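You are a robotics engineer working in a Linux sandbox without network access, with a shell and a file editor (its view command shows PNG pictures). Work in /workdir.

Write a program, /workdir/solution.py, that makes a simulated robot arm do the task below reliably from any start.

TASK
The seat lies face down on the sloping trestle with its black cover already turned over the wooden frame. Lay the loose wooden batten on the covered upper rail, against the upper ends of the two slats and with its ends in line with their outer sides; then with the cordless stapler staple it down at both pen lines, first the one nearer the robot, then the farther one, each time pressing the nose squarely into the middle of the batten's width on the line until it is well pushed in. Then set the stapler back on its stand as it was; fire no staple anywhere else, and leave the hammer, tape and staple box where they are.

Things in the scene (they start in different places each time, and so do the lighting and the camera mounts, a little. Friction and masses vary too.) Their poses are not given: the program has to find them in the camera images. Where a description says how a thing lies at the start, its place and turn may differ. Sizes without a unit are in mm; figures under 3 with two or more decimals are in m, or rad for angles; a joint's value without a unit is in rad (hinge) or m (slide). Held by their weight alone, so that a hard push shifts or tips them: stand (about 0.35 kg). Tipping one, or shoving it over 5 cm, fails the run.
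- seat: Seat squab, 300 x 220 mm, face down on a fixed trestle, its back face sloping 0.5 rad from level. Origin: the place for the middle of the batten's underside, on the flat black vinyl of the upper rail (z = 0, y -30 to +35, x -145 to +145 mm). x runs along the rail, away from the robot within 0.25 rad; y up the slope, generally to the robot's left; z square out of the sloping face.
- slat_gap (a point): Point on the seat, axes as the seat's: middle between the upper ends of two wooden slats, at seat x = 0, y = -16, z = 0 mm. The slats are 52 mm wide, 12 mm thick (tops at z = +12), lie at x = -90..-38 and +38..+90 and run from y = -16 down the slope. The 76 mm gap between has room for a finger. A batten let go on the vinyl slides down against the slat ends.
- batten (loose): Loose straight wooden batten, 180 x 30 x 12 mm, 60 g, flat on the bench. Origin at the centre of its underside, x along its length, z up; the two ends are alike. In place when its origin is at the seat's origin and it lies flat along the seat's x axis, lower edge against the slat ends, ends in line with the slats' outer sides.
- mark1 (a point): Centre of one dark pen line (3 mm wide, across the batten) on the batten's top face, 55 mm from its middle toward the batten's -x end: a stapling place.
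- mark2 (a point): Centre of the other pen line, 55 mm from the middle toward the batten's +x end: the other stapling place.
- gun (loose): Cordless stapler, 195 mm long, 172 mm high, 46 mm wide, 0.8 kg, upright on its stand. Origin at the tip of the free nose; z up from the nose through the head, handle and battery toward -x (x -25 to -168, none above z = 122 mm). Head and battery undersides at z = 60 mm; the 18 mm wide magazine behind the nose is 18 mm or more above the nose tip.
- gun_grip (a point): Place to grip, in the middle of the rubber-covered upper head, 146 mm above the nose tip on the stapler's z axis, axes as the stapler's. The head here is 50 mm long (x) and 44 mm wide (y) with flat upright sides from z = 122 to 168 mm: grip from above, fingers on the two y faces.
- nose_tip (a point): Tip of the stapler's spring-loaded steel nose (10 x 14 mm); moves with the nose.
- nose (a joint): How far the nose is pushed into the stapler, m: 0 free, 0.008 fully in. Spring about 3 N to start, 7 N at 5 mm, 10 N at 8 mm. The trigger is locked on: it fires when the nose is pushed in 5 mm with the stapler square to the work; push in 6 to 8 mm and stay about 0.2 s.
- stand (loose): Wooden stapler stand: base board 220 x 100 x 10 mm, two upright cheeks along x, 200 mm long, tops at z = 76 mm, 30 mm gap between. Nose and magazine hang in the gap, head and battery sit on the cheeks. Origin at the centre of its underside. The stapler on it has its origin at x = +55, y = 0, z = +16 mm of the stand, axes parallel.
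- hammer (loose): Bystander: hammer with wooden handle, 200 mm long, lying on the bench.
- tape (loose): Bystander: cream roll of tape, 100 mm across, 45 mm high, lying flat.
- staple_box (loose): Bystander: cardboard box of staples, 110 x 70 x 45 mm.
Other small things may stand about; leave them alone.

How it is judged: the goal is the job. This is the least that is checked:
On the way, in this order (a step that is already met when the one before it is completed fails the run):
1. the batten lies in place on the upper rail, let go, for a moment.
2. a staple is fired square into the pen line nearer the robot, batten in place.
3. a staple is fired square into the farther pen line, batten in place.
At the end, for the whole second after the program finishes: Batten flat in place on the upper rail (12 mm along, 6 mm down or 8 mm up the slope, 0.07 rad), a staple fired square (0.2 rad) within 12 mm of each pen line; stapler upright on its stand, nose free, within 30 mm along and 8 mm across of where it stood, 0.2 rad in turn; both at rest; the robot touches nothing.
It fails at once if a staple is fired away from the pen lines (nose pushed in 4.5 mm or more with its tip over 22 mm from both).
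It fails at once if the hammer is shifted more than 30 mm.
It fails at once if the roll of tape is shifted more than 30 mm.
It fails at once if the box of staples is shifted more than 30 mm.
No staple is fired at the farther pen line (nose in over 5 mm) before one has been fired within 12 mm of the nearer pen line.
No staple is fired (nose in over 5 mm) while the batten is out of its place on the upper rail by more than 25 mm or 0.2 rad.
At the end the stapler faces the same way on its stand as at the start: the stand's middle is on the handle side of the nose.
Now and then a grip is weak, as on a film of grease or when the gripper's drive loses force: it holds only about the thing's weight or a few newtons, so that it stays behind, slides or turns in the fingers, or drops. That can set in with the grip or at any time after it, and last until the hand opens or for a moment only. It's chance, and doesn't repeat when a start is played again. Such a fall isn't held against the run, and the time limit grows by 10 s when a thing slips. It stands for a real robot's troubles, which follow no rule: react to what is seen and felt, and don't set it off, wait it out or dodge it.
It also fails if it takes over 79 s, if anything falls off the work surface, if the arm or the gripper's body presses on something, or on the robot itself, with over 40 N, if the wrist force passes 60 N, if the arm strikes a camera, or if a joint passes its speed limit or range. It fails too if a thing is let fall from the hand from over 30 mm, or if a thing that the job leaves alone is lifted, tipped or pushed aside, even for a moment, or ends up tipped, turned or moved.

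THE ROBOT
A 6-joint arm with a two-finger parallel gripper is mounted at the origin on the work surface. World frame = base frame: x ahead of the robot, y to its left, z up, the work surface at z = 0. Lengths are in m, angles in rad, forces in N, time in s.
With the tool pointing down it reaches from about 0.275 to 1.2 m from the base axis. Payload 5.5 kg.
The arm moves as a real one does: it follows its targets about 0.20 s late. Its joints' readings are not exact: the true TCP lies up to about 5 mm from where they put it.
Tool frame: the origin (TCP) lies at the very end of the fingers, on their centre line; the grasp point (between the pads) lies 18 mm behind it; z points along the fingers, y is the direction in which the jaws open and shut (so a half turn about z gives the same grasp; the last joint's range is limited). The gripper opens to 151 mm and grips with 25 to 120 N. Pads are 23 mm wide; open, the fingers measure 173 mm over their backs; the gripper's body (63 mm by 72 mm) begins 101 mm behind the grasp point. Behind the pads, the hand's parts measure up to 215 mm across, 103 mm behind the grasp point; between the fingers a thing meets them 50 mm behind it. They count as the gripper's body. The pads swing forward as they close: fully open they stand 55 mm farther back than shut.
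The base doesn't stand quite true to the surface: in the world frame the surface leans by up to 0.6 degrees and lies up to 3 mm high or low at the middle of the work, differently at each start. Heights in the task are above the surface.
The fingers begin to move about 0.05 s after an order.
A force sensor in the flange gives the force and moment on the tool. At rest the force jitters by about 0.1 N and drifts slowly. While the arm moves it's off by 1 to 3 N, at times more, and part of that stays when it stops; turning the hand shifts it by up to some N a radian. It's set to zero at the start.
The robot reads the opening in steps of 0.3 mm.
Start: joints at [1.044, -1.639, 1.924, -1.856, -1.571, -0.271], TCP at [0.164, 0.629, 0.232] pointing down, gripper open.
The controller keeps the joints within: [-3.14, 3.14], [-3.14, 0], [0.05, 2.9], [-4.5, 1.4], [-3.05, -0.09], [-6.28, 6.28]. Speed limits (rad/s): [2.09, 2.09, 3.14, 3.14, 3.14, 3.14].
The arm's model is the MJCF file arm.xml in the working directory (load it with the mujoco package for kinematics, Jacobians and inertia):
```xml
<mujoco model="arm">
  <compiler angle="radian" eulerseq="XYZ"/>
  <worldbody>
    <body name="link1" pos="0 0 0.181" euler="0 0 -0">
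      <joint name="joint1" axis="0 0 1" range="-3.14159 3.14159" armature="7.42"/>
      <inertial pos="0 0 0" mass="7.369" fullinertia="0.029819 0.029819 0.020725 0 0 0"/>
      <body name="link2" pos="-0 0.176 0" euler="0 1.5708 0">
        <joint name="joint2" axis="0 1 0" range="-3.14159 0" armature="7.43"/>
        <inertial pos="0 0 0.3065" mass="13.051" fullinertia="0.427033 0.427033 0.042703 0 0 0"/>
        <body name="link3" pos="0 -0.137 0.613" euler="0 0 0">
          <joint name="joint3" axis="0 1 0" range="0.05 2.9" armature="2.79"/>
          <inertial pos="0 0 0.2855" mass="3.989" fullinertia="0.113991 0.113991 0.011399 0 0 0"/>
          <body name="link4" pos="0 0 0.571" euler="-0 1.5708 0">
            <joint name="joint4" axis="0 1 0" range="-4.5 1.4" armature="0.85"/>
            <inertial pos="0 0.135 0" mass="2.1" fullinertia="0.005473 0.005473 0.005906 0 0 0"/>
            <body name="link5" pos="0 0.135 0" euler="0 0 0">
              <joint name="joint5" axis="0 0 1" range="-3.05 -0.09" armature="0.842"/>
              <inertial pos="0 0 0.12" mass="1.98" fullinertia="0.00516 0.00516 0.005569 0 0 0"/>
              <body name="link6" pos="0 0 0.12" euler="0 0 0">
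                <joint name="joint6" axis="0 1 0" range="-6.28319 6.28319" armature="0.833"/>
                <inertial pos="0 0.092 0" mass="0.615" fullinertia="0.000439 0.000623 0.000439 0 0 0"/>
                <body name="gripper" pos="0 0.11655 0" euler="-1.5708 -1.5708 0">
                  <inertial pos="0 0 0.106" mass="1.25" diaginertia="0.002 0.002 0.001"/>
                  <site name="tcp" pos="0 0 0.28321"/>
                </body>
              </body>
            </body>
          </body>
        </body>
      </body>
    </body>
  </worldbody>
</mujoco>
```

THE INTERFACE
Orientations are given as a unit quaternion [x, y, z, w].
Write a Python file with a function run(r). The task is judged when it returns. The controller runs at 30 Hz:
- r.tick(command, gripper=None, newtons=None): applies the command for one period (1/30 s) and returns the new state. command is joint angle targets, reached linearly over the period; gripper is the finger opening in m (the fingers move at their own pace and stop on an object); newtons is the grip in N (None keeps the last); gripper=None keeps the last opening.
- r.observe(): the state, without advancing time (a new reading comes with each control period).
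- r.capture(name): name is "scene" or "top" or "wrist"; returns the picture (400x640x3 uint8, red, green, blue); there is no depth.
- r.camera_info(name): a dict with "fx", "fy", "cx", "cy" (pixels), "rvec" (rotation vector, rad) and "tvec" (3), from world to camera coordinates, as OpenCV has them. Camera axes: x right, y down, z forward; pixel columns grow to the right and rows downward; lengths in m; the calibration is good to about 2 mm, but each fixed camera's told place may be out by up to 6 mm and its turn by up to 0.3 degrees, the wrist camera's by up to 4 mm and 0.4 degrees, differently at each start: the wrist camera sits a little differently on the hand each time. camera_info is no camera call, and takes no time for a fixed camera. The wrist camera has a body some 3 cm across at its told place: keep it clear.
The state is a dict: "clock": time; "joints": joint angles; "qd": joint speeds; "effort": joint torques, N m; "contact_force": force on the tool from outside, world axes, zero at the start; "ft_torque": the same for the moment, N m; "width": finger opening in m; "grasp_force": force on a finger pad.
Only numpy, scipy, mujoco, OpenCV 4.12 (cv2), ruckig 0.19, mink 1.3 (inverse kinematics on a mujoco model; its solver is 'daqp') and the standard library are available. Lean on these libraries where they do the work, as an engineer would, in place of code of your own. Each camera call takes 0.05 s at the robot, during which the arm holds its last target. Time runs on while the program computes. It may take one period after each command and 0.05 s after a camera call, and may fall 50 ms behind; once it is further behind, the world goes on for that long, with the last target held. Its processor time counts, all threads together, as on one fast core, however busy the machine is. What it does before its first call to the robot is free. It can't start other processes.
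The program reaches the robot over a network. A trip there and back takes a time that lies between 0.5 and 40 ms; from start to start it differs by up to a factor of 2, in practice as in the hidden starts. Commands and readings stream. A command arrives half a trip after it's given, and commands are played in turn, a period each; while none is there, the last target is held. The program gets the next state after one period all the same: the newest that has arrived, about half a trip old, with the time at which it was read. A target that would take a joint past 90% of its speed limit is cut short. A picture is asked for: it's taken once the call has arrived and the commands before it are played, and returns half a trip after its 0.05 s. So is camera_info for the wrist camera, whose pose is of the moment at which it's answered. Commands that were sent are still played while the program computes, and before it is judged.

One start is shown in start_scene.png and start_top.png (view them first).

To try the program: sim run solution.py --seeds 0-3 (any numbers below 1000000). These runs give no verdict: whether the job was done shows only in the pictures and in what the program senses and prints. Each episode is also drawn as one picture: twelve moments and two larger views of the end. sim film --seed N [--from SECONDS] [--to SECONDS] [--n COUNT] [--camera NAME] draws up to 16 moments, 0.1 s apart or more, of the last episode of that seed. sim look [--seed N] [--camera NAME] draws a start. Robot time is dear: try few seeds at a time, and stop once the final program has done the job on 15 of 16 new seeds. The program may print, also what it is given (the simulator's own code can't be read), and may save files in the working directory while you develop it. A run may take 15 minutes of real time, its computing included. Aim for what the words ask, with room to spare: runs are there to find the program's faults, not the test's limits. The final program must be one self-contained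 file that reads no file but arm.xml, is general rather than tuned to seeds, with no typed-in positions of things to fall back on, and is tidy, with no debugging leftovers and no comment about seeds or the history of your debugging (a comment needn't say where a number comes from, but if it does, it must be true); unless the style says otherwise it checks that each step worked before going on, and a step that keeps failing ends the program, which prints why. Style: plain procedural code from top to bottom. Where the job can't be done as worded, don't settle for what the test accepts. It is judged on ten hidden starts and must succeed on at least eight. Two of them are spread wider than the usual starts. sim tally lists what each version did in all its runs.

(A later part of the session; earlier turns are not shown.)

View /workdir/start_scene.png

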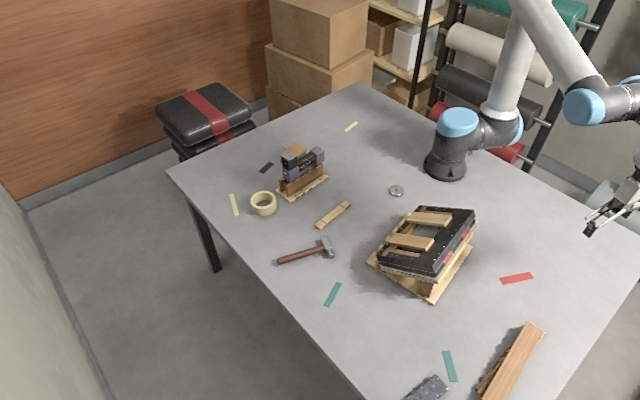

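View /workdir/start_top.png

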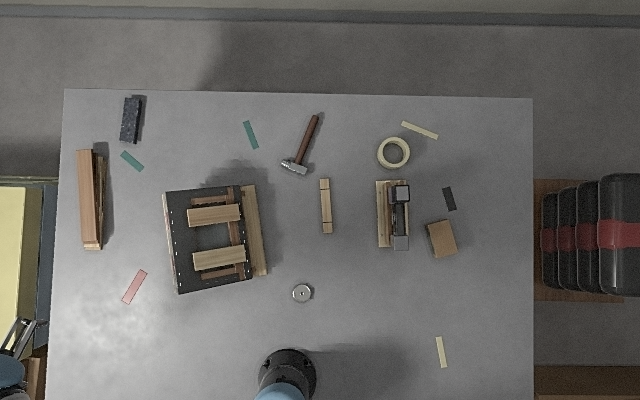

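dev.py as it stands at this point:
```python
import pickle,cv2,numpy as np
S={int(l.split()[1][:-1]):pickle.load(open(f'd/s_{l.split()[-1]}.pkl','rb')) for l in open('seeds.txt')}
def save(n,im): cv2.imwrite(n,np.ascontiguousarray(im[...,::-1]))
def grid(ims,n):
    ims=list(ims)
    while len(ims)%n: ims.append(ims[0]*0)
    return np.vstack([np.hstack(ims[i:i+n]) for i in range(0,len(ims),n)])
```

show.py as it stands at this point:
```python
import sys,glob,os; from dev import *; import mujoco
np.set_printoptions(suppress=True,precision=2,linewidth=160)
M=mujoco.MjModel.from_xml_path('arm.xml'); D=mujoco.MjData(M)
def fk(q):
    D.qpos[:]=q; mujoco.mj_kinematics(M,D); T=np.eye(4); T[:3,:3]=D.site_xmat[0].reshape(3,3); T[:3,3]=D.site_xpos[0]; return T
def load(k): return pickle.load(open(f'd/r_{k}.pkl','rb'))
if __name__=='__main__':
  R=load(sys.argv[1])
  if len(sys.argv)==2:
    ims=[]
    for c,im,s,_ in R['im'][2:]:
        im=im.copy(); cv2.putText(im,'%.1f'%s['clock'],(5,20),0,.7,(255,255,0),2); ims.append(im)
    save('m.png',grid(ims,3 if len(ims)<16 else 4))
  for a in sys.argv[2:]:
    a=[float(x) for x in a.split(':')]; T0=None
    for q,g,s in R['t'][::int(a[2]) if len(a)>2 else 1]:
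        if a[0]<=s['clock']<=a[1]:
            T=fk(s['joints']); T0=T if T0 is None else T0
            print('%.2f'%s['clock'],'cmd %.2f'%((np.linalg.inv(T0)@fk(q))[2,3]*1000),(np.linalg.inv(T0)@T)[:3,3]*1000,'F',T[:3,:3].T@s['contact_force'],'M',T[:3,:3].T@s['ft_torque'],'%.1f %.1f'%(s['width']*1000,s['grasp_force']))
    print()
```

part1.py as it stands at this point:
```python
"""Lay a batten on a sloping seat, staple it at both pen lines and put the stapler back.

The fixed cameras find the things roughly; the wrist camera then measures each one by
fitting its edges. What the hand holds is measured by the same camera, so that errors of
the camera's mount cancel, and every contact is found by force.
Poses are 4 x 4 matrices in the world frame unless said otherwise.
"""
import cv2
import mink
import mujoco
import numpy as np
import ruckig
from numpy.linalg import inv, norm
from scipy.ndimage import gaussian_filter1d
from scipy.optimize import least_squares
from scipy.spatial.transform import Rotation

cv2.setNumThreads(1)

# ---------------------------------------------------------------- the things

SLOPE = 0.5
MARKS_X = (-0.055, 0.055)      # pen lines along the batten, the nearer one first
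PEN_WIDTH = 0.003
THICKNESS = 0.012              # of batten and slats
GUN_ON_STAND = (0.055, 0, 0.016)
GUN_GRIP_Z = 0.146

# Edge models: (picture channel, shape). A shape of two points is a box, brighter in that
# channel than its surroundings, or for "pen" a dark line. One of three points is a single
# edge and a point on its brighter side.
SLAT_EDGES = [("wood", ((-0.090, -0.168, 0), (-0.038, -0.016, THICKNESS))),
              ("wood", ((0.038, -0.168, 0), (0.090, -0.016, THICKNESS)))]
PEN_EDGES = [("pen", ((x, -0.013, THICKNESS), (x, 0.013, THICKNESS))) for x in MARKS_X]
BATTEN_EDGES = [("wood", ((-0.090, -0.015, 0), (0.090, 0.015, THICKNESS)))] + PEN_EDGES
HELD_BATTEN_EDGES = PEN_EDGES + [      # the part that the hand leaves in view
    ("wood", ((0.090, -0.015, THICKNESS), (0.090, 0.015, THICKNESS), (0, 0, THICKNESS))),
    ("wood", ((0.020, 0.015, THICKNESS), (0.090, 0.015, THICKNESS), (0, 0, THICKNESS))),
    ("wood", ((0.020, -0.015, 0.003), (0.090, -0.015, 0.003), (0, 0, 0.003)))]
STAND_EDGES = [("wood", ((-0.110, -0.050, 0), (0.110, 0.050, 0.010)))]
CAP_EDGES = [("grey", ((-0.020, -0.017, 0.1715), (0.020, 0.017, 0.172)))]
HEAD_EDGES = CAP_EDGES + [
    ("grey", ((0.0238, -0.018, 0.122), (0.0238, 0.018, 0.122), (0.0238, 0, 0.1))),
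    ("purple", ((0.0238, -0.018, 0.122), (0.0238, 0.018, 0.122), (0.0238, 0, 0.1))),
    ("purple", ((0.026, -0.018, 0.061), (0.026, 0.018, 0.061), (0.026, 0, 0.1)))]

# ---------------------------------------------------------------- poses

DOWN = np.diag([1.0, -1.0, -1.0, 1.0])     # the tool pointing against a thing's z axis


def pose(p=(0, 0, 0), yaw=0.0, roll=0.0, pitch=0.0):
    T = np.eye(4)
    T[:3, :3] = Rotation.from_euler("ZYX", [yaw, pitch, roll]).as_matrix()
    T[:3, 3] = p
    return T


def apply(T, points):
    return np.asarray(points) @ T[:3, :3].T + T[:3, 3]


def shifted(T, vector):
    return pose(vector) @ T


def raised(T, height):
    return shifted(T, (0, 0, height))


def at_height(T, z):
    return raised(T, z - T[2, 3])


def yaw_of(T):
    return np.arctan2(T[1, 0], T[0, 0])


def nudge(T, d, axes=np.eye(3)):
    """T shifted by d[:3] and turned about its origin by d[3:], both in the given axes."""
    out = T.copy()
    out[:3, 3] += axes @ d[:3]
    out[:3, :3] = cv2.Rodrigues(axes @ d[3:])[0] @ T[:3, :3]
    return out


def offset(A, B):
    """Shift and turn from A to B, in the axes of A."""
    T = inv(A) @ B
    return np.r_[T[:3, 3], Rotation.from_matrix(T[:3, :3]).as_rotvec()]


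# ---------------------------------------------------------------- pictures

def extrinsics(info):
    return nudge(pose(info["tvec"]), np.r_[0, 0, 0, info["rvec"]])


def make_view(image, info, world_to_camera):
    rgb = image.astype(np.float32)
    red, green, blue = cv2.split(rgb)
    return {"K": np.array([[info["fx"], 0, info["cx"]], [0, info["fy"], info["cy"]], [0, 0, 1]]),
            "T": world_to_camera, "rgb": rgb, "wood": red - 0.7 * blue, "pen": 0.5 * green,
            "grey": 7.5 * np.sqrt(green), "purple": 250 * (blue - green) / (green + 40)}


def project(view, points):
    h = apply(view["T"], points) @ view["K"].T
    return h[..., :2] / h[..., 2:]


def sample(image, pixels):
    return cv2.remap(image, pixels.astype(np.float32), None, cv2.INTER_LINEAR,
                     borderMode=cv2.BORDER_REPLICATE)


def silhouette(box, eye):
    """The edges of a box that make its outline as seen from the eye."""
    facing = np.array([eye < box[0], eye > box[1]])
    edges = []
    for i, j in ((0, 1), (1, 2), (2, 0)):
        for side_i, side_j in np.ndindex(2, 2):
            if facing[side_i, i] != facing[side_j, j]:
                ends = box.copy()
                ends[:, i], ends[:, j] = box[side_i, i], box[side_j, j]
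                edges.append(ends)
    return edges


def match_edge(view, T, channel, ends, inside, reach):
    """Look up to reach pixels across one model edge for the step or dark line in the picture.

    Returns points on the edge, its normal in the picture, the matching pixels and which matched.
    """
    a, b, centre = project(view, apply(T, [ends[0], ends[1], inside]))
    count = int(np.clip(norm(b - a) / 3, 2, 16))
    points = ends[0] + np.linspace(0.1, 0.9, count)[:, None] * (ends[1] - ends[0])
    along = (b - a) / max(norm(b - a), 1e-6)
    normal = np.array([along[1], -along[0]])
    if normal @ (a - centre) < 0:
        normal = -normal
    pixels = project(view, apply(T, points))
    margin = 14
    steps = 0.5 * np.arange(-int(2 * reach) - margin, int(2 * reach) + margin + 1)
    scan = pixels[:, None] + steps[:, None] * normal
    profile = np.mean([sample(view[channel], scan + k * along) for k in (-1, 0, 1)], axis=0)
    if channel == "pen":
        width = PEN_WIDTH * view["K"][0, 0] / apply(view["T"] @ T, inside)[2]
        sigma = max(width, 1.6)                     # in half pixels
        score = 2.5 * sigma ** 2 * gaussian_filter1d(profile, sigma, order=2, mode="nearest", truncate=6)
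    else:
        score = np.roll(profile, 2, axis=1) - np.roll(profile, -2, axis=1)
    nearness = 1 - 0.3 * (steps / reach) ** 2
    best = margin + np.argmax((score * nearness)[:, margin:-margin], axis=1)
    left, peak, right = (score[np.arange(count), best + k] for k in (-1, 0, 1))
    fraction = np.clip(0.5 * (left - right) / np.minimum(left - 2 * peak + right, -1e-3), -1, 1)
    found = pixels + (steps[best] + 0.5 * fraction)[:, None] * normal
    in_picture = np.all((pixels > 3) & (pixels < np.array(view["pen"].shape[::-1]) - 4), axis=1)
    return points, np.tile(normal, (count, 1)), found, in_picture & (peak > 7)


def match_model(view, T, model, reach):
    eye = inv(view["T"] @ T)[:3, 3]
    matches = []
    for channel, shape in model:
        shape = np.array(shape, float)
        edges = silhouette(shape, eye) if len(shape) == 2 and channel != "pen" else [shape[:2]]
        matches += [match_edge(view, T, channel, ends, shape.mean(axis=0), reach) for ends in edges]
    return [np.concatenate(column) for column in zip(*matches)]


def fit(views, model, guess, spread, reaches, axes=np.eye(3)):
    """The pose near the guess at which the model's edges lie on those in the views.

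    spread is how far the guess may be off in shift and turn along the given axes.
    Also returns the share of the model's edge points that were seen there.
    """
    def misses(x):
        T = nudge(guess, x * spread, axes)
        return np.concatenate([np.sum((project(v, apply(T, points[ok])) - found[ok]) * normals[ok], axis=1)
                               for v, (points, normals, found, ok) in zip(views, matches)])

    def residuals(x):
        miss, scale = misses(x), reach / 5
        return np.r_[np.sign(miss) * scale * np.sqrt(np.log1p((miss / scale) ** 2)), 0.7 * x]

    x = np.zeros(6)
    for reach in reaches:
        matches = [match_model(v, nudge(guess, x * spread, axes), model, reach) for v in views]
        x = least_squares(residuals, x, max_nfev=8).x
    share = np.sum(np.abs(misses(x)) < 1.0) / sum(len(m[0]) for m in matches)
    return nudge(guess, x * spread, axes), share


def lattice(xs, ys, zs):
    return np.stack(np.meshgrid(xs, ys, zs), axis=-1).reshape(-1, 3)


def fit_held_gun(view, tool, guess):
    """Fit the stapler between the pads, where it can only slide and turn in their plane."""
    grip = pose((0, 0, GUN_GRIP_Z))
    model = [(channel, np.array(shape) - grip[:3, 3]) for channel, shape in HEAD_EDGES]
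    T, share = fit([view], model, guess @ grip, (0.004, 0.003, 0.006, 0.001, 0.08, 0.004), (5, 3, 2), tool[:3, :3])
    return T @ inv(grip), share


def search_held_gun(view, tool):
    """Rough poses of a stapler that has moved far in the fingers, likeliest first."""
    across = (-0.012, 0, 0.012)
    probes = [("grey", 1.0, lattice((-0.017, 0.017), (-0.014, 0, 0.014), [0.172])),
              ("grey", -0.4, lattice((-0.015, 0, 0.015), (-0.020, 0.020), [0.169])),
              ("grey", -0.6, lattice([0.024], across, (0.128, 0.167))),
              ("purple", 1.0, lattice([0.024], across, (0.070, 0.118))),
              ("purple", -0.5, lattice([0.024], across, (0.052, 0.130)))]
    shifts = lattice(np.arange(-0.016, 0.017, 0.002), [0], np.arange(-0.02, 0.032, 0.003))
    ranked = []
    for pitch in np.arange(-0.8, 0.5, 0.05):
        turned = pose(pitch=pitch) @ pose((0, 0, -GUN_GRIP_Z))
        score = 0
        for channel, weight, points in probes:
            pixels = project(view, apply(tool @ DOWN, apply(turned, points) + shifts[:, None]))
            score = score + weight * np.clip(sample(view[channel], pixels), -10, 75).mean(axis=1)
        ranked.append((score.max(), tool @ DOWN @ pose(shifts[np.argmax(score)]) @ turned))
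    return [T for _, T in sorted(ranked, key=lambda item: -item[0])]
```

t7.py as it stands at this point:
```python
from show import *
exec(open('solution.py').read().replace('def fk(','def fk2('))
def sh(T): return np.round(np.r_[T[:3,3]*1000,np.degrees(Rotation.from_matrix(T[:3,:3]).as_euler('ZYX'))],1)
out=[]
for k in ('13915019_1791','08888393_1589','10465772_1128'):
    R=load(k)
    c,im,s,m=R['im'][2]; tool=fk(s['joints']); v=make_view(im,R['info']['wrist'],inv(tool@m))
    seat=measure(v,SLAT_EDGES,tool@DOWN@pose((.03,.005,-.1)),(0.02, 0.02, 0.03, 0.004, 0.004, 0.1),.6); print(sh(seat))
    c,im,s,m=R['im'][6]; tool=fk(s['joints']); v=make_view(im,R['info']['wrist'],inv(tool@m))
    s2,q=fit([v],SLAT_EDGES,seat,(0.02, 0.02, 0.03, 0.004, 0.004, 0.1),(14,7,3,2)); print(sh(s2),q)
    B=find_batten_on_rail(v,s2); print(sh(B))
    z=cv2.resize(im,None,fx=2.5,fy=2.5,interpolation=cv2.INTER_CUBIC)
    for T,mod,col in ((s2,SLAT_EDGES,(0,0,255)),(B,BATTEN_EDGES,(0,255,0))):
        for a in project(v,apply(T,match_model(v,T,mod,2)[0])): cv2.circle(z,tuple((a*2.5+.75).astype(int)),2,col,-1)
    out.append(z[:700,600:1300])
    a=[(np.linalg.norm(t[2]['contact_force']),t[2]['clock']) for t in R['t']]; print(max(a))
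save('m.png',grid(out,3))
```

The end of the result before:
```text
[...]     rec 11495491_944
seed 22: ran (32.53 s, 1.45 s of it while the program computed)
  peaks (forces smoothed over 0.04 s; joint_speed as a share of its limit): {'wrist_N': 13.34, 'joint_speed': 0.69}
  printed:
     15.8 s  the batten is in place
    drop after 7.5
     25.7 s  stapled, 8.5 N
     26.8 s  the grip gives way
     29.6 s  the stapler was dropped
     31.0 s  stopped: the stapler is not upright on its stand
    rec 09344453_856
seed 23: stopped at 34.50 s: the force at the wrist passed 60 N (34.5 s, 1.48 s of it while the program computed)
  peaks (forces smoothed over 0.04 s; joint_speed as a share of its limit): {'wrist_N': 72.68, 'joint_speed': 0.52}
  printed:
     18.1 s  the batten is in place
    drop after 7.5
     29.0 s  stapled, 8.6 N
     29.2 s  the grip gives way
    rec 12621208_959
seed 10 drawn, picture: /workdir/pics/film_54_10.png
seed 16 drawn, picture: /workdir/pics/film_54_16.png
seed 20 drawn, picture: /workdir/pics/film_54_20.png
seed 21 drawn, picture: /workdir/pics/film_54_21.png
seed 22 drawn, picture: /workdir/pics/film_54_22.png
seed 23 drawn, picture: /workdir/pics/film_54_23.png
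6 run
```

```bash
cd /workdir; python -c "
from dev import *
a=[cv2.imread(f'pics/film_54_{i}.png')[675:,:,::-1] for i in (10,16,20,21,22,23)]; save('m2.png',grid(a,2))"; sim film --seed 21 --from 29.4 --to 31.6 --n 12;  python show.py 13400601_922 28:29.2:3 32:34:3
```

View /workdir/m2.png

```text
picture: /workdir/pics/part_2_21.png
28.02 cmd 0.70 [0. 0. 0.] F [8.16 6.72 3.52] M [-3.09  1.2  -0.18] 41.2 103.2
28.12 cmd 0.70 [ 0.29 -0.03  0.88] F [7.91 7.05 2.76] M [-3.1   1.18 -0.15] 41.2 103.1
28.23 cmd 0.70 [ 0.41 -0.05  1.06] F [7.44 6.81 2.74] M [-3.09  1.18 -0.17] 41.2 103.1
28.48 cmd 0.55 [ 0.58 -0.07  0.62] F [ 4.42  6.31 -5.41] M [-3.   -0.18 -0.09] 47.0 6.9
28.58 cmd -6.21 [ 0.57 -0.06  0.57] F [ 4.66  6.29 -5.48] M [-2.99 -0.15 -0.1 ] 47.0 6.9
28.68 cmd -22.30 [ 0.09  0.03 -1.29] F [ 5.29  5.77 -2.22] M [-2.8   0.08 -0.12] 47.0 6.3
28.78 cmd -35.49 [-1.2   0.4  -9.17] F [7.3  5.07 5.63] M [-2.88  1.6  -0.16] 40.4 101.6
28.88 cmd -38.11 [ -2.94   0.95 -21.17] F [7.75 7.03 2.86] M [-3.1   1.22 -0.16] 40.1 101.4
28.98 cmd -35.83 [ -4.09   1.35 -30.97] F [7.08 6.85 0.71] M [-3.09  1.23 -0.16] 40.1 101.4
29.08 cmd -35.76 [ -4.62   1.5  -34.54] F [7.13 6.15 2.56] M [-3.08  1.27 -0.16] 40.1 101.4
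29.18 cmd -35.76 [ -4.88   1.54 -35.16] F [7.5  6.27 3.62] M [-3.08  1.29 -0.16] 40.1 101.4

32.37 cmd -0.70 [0. 0. 0.] F [8.84 2.49 6.67] M [-0.01  1.48 -0.18] 40.1 101.2
32.63 cmd -1.25 [ 0.02 -0.01  0.03] F [8.74 2.42 6.68] M [-0.01  1.48 -0.18] 40.1 101.2
32.73 cmd -4.02 [ 0.01 -0.06 -0.13] F [8.1  2.17 6.9 ] M [-0.01  1.44 -0.18] 40.1 101.2
32.83 cmd -8.34 [ 0.23  0.09 -1.23] F [8.11 2.14 7.12] M [ 0.03  1.45 -0.19] 40.1 101.2
32.93 cmd -12.30 [ 0.86  0.39 -3.92] F [8.87 2.1  7.03] M [ 0.02  1.61 -0.2 ] 40.1 101.2
33.03 cmd -14.56 [ 1.89  0.79 -7.49] F [9.51 2.53 5.97] M [ 0.    1.81 -0.19] 40.1 101.2
33.13 cmd -14.52 [  2.84   1.17 -10.77] F [9.65 2.28 5.64] M [-0.01  2.   -0.19] 40.1 101.2
33.23 cmd -14.16 [  3.48   1.4  -12.66] F [10.2   2.4   5.96] M [-0.02  2.08 -0.19] 40.1 101.2
33.33 cmd -12.51 [  3.62   1.45 -13.23] F [10.34  2.34  5.75] M [-0.01  2.06 -0.18] 40.1 101.2
33.43 cmd -4.11 [  3.71   1.49 -13.01] F [9.66 2.36 5.68] M [ 0.    1.99 -0.21] 40.1 101.2
33.53 cmd 13.38 [  4.52   1.6  -10.02] F [8.86 2.93 4.94] M [-0.01  1.92 -0.2 ] 40.1 101.3
33.63 cmd 34.28 [ 6.65  1.67 -0.75] F [8.57 3.12 4.62] M [-0.02  1.91 -0.21] 40.1 101.3
33.73 cmd 54.17 [10.17  1.69 14.69] F [9.73 3.   3.79] M [-0.02  1.99 -0.2 ] 40.1 101.3
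33.83 cmd 69.06 [14.28  1.81 33.25] F [ 6.46  4.58 -4.67] M [-1.36  0.52 -0.  ] 40.1 103.8
```

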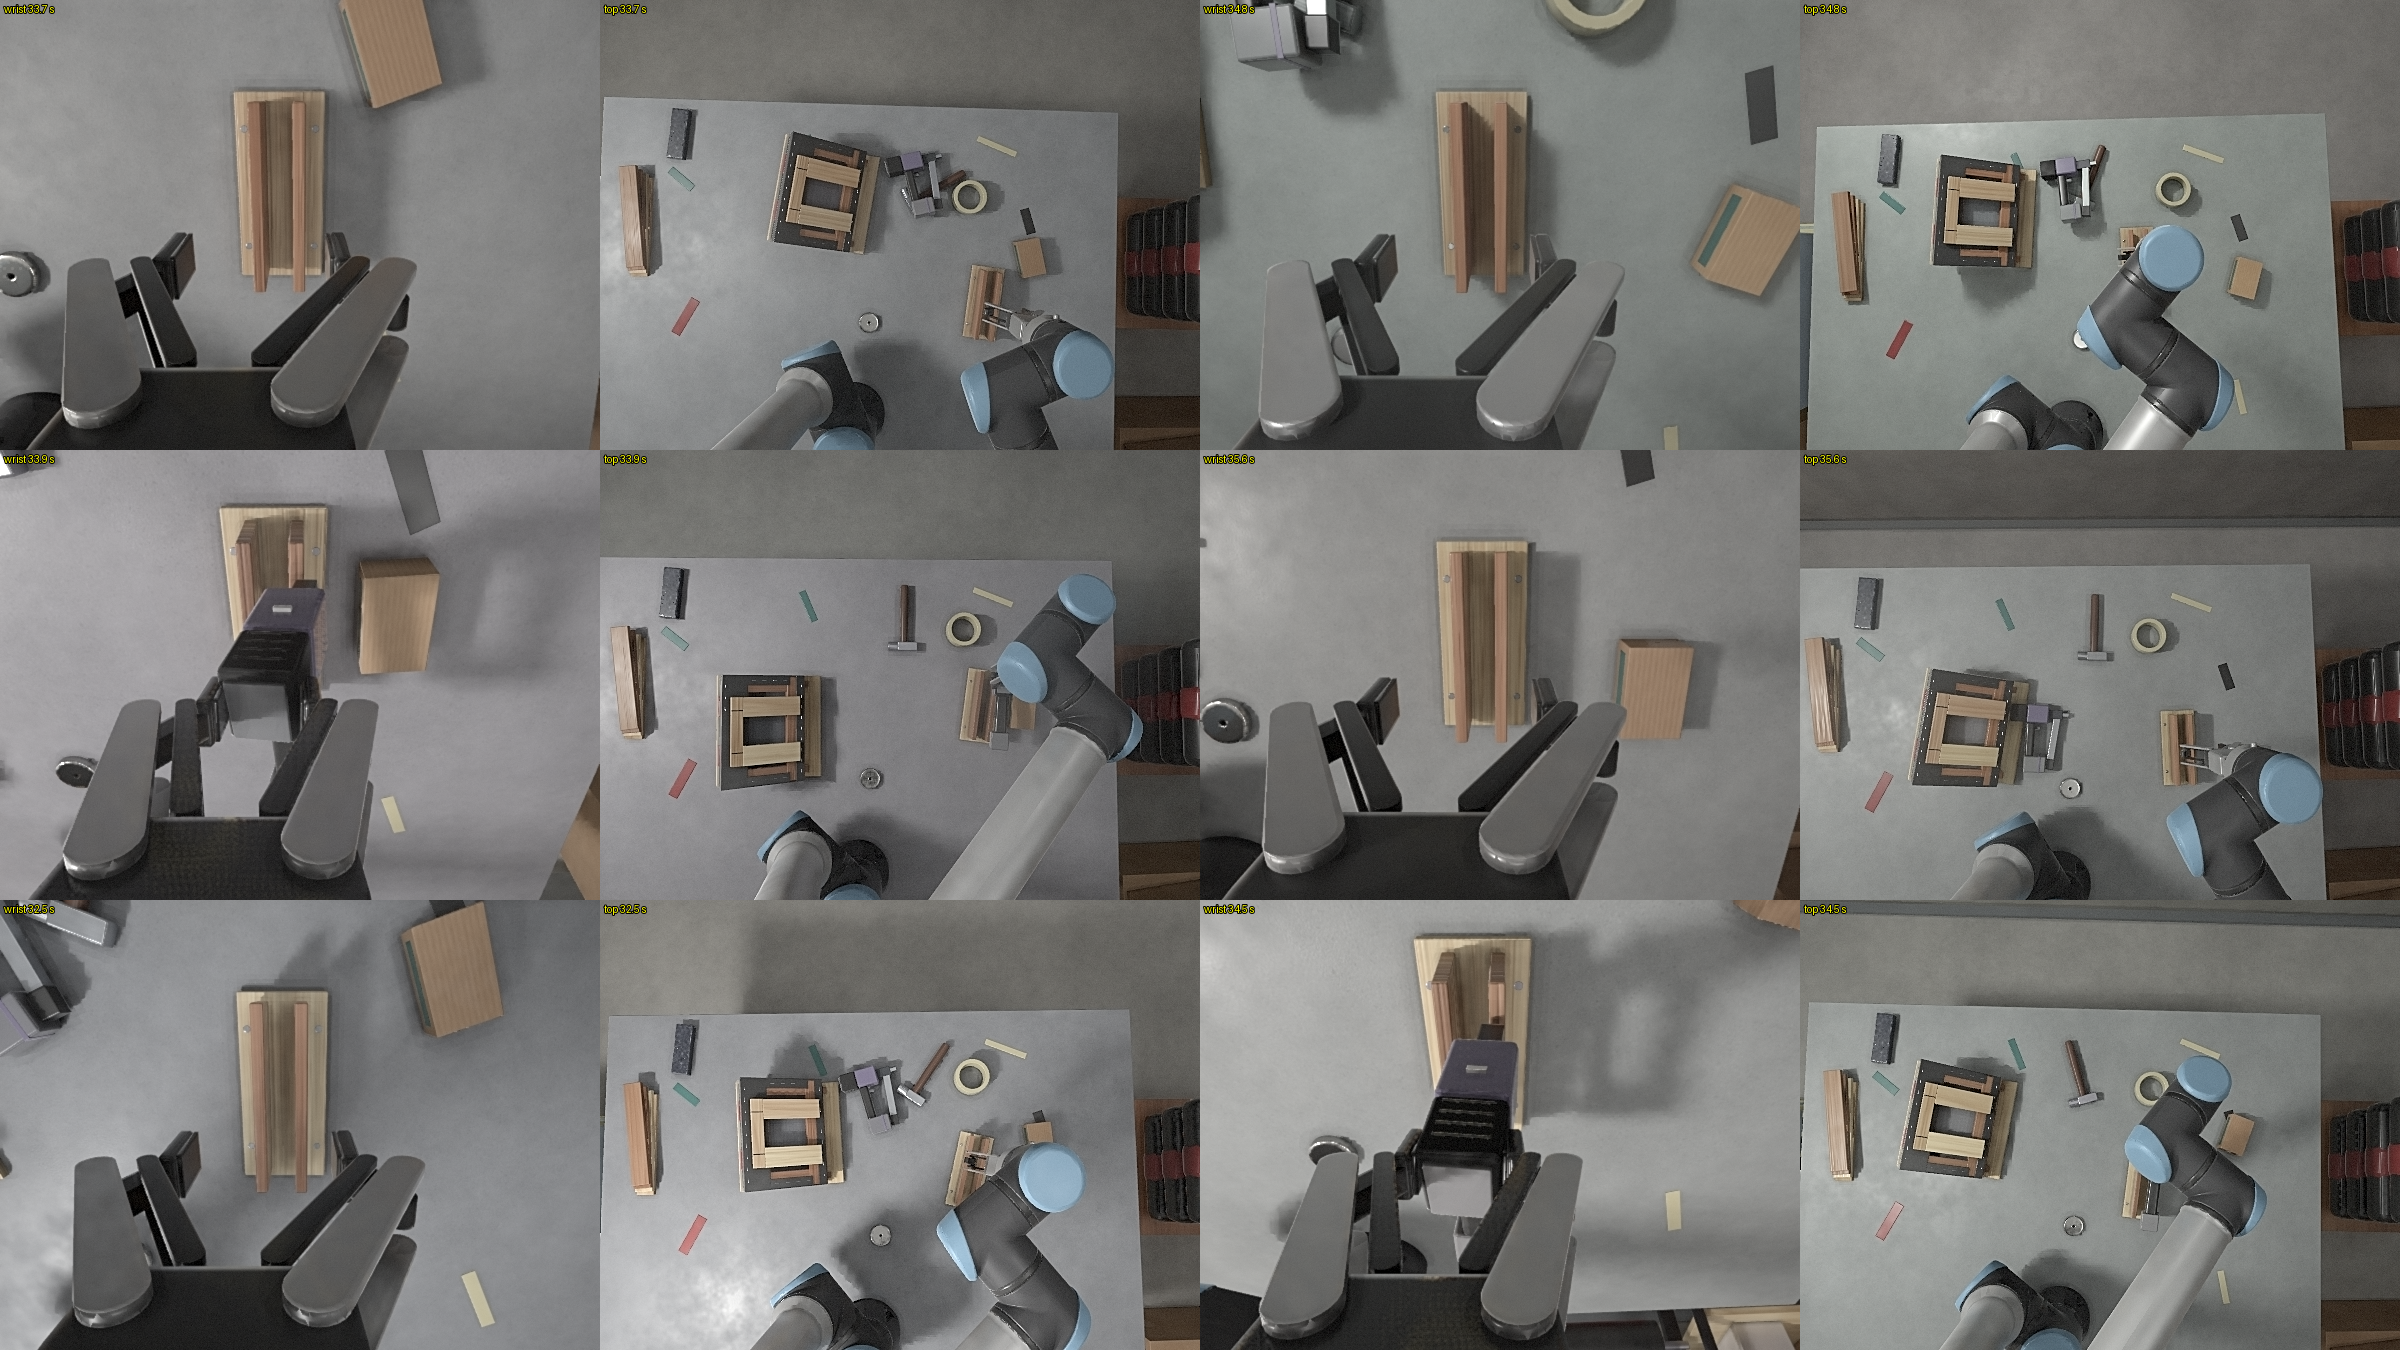

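```bash
cd /workdir; python - <<'E'
s=open('part1.py').read()
s=s.replace('''(0.026, 0, 0.1)))]''','''(0.026, 0, 0.1))),
    ("purple", ((0.023, -0.022, 0.064), (0.023, -0.022, 0.120), (0.023, 0, 0.1))),
    ("purple", ((0.023, 0.022, 0.064), (0.023, 0.022, 0.120), (0.023, 0, 0.1)))]''')
s=s.replace('''def fit_held_gun(view, tool, guess):
    """Fit the stapler between the pads, where it can only slide and turn in their plane."""''','''def fit_held_gun(view, tool, guess, askew):
    """Fit the stapler between the pads: it slides and turns in their plane, and by askew (rad) out of it."""''')
s=s.replace("(0.004, 0.003, 0.006, 0.001, 0.08, 0.004), (5, 3, 2), tool[:3, :3])","(0.004, 0.003, 0.006, askew, 0.08, askew), (5, 3, 2), tool[:3, :3])")
open('part1.py','w').write(s)
E
cat > t8.py <<'E'
from show import *
exec(open('part1.py').read())
def sh(T): return np.round(np.r_[T[:3,3]*1000,np.degrees(Rotation.from_matrix(T[:3,:3]).as_euler('ZYX'))],1)
out=[]
for k in ('13400601_922','12621208_959','10465772_1128','11698027_1127'):
    R=load(k); print(k)
    for c,im,s,m in R['im'][3:]:
        if c!='wrist' or not .038<s['width']<.046: continue
        tool=fk(s['joints']); v=make_view(im,R['info']['wrist'],inv(tool@m)); o=[]
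        for a in (.002,.06):
            T,q=max([fit_held_gun(v,tool,G,a) for G in search_held_gun(v,tool)[:3]],key=lambda a:a[1]); o+=[sh(inv(tool)@T),round(q,2)]
        print('  %.1f'%s['clock'],*o)
        if s['width']<.041 or s['clock']>31:
            z=cv2.resize(im,None,fx=2.5,fy=2.5,interpolation=cv2.INTER_CUBIC)
            for a in project(v,apply(T,match_model(v,T,HEAD_EDGES,2)[0])): cv2.circle(z,tuple((a*2.5+.75).astype(int)),1,(0,255,0),-1)
            out.append(z[200:800,550:950])
save('m.png',grid(out,5))
E
python t8.py
```

View /workdir/m.png

```text
13400601_922
  21.4 [   9.     0.3  123.8   -0.     3.1 -180. ] 0.78 [  8.9   0.4 123.9  -0.3   3.1 180. ] 0.76
  24.4 [ 28.4   0.5 125.4  -0.    9.7 180. ] 0.73 [  28.5   -0.1  125.4   -0.7    9.7 -179.9] 0.75
  26.4 [  31.8    0.4  126.1   -0.    11.  -180. ] 0.73 [ 31.9   1.1 126.   -0.9  11.  179.6] 0.71
  27.4 [ 32.8   0.5 125.8  -0.   11.3 180. ] 0.67 [ 32.6   1.7 124.9  -1.1  11.1 179.4] 0.64
  29.4 [ 46.4  -2.7 146.7  -0.   17.2 180. ] 0.34 [ 46.6  30.3 145.5  -4.2  17.  167.7] 0.62
  32.0 [ 47.4  -1.3 139.9   0.   16.8 180. ] 0.41 [ 47.5  29.6 139.3  -4.1  16.8 168.4] 0.72
  32.2 [ 47.4  -2.4 145.8  -0.   17.6 180. ] 0.43 [ 47.8  29.6 139.7  -3.5  17.  168.4] 0.72
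  32.4 [ 47.4  -1.8 144.9  -0.   17.5 180. ] 0.4 [ 47.3  28.1 140.1  -2.9  17.  169.2] 0.74
12621208_959
  22.5 [  -0.2   -0.3  123.7   -0.    -0.3 -180. ] 0.77 [ -0.2   2.7 123.6  -0.3  -0.4 179. ] 0.8
  25.7 [  -0.9   -0.4  123.6    0.    -0.6 -180. ] 0.72 [  -0.9   -1.9  123.6    0.6   -0.7 -179.5] 0.74
  27.9 [ -1.7  -0.2 123.4   0.   -0.9 180. ] 0.77 [  -1.7   -0.3  123.4    0.6   -0.9 -180. ] 0.79
  32.0 [ 54.6  -1.6 125.2  -0.   23.8 180. ] 0.48 [ 52.2  17.  122.1   0.7  22.5 174.1] 0.75
  33.8 [ 55.6  -1.4 124.2   0.   24.3 180. ] 0.51 [ 55.1  17.9 121.2   0.4  24.  173.7] 0.86
10465772_1128
  21.9 [   7.1   -0.6  125.8   -0.     2.3 -180. ] 0.81 [   7.1   -1.1  125.8    0.     2.2 -179.8] 0.81
  25.3 [  8.4  -0.5 126.8   0.    2.8 180. ] 0.8 [  8.4   0.2 126.9  -0.2   2.8 179.7] 0.78
  27.6 [  8.2  -0.5 126.8   0.    2.7 180. ] 0.78 [  8.2   0.5 126.9  -0.3   2.7 179.6] 0.78
  30.4 [ 23.9  -0.7 128.3  -0.    8.2 180. ] 0.61 [  26.3   -2.2  139.4    1.1   10.4 -179.5] 0.62
  32.8 [  24.3   -0.9  128.8   -0.     8.4 -180. ] 0.63 [  24.1   -1.   128.6   -0.1    8.4 -179.9] 0.63
  36.7 [  27.1   -0.7  126.4   -0.     9.1 -179.9] 0.68 [  27.1   -1.1  126.3   -0.     9.1 -179.8] 0.68
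11698027_1127
  21.6 [ -0.9   1.1 125.6  -0.   -0.5 180. ] 0.83 [ -0.8   2.7 125.3  -0.6  -0.5 179.5] 0.83
  22.7 [ -0.3   1.2 125.5  -0.   -0.3 179.9] 0.86 [ -0.1   2.5 125.5  -0.2  -0.3 179.5] 0.9
  26.5 [  -1.4    0.8  125.8   -0.    -0.7 -180. ] 0.74 [  -1.4    0.2  125.8   -0.1   -0.7 -179.8] 0.75
  30.5 [  11.6    0.8  126.    -0.     4.1 -179.9] 0.82 [  11.5    0.4  125.8   -0.4    4.  -179.8] 0.81
  36.2 [  12.1    0.9  126.8   -0.     4.4 -180. ] 0.78 [  12.2    1.   126.    -0.5    4.3 -180. ] 0.77
```

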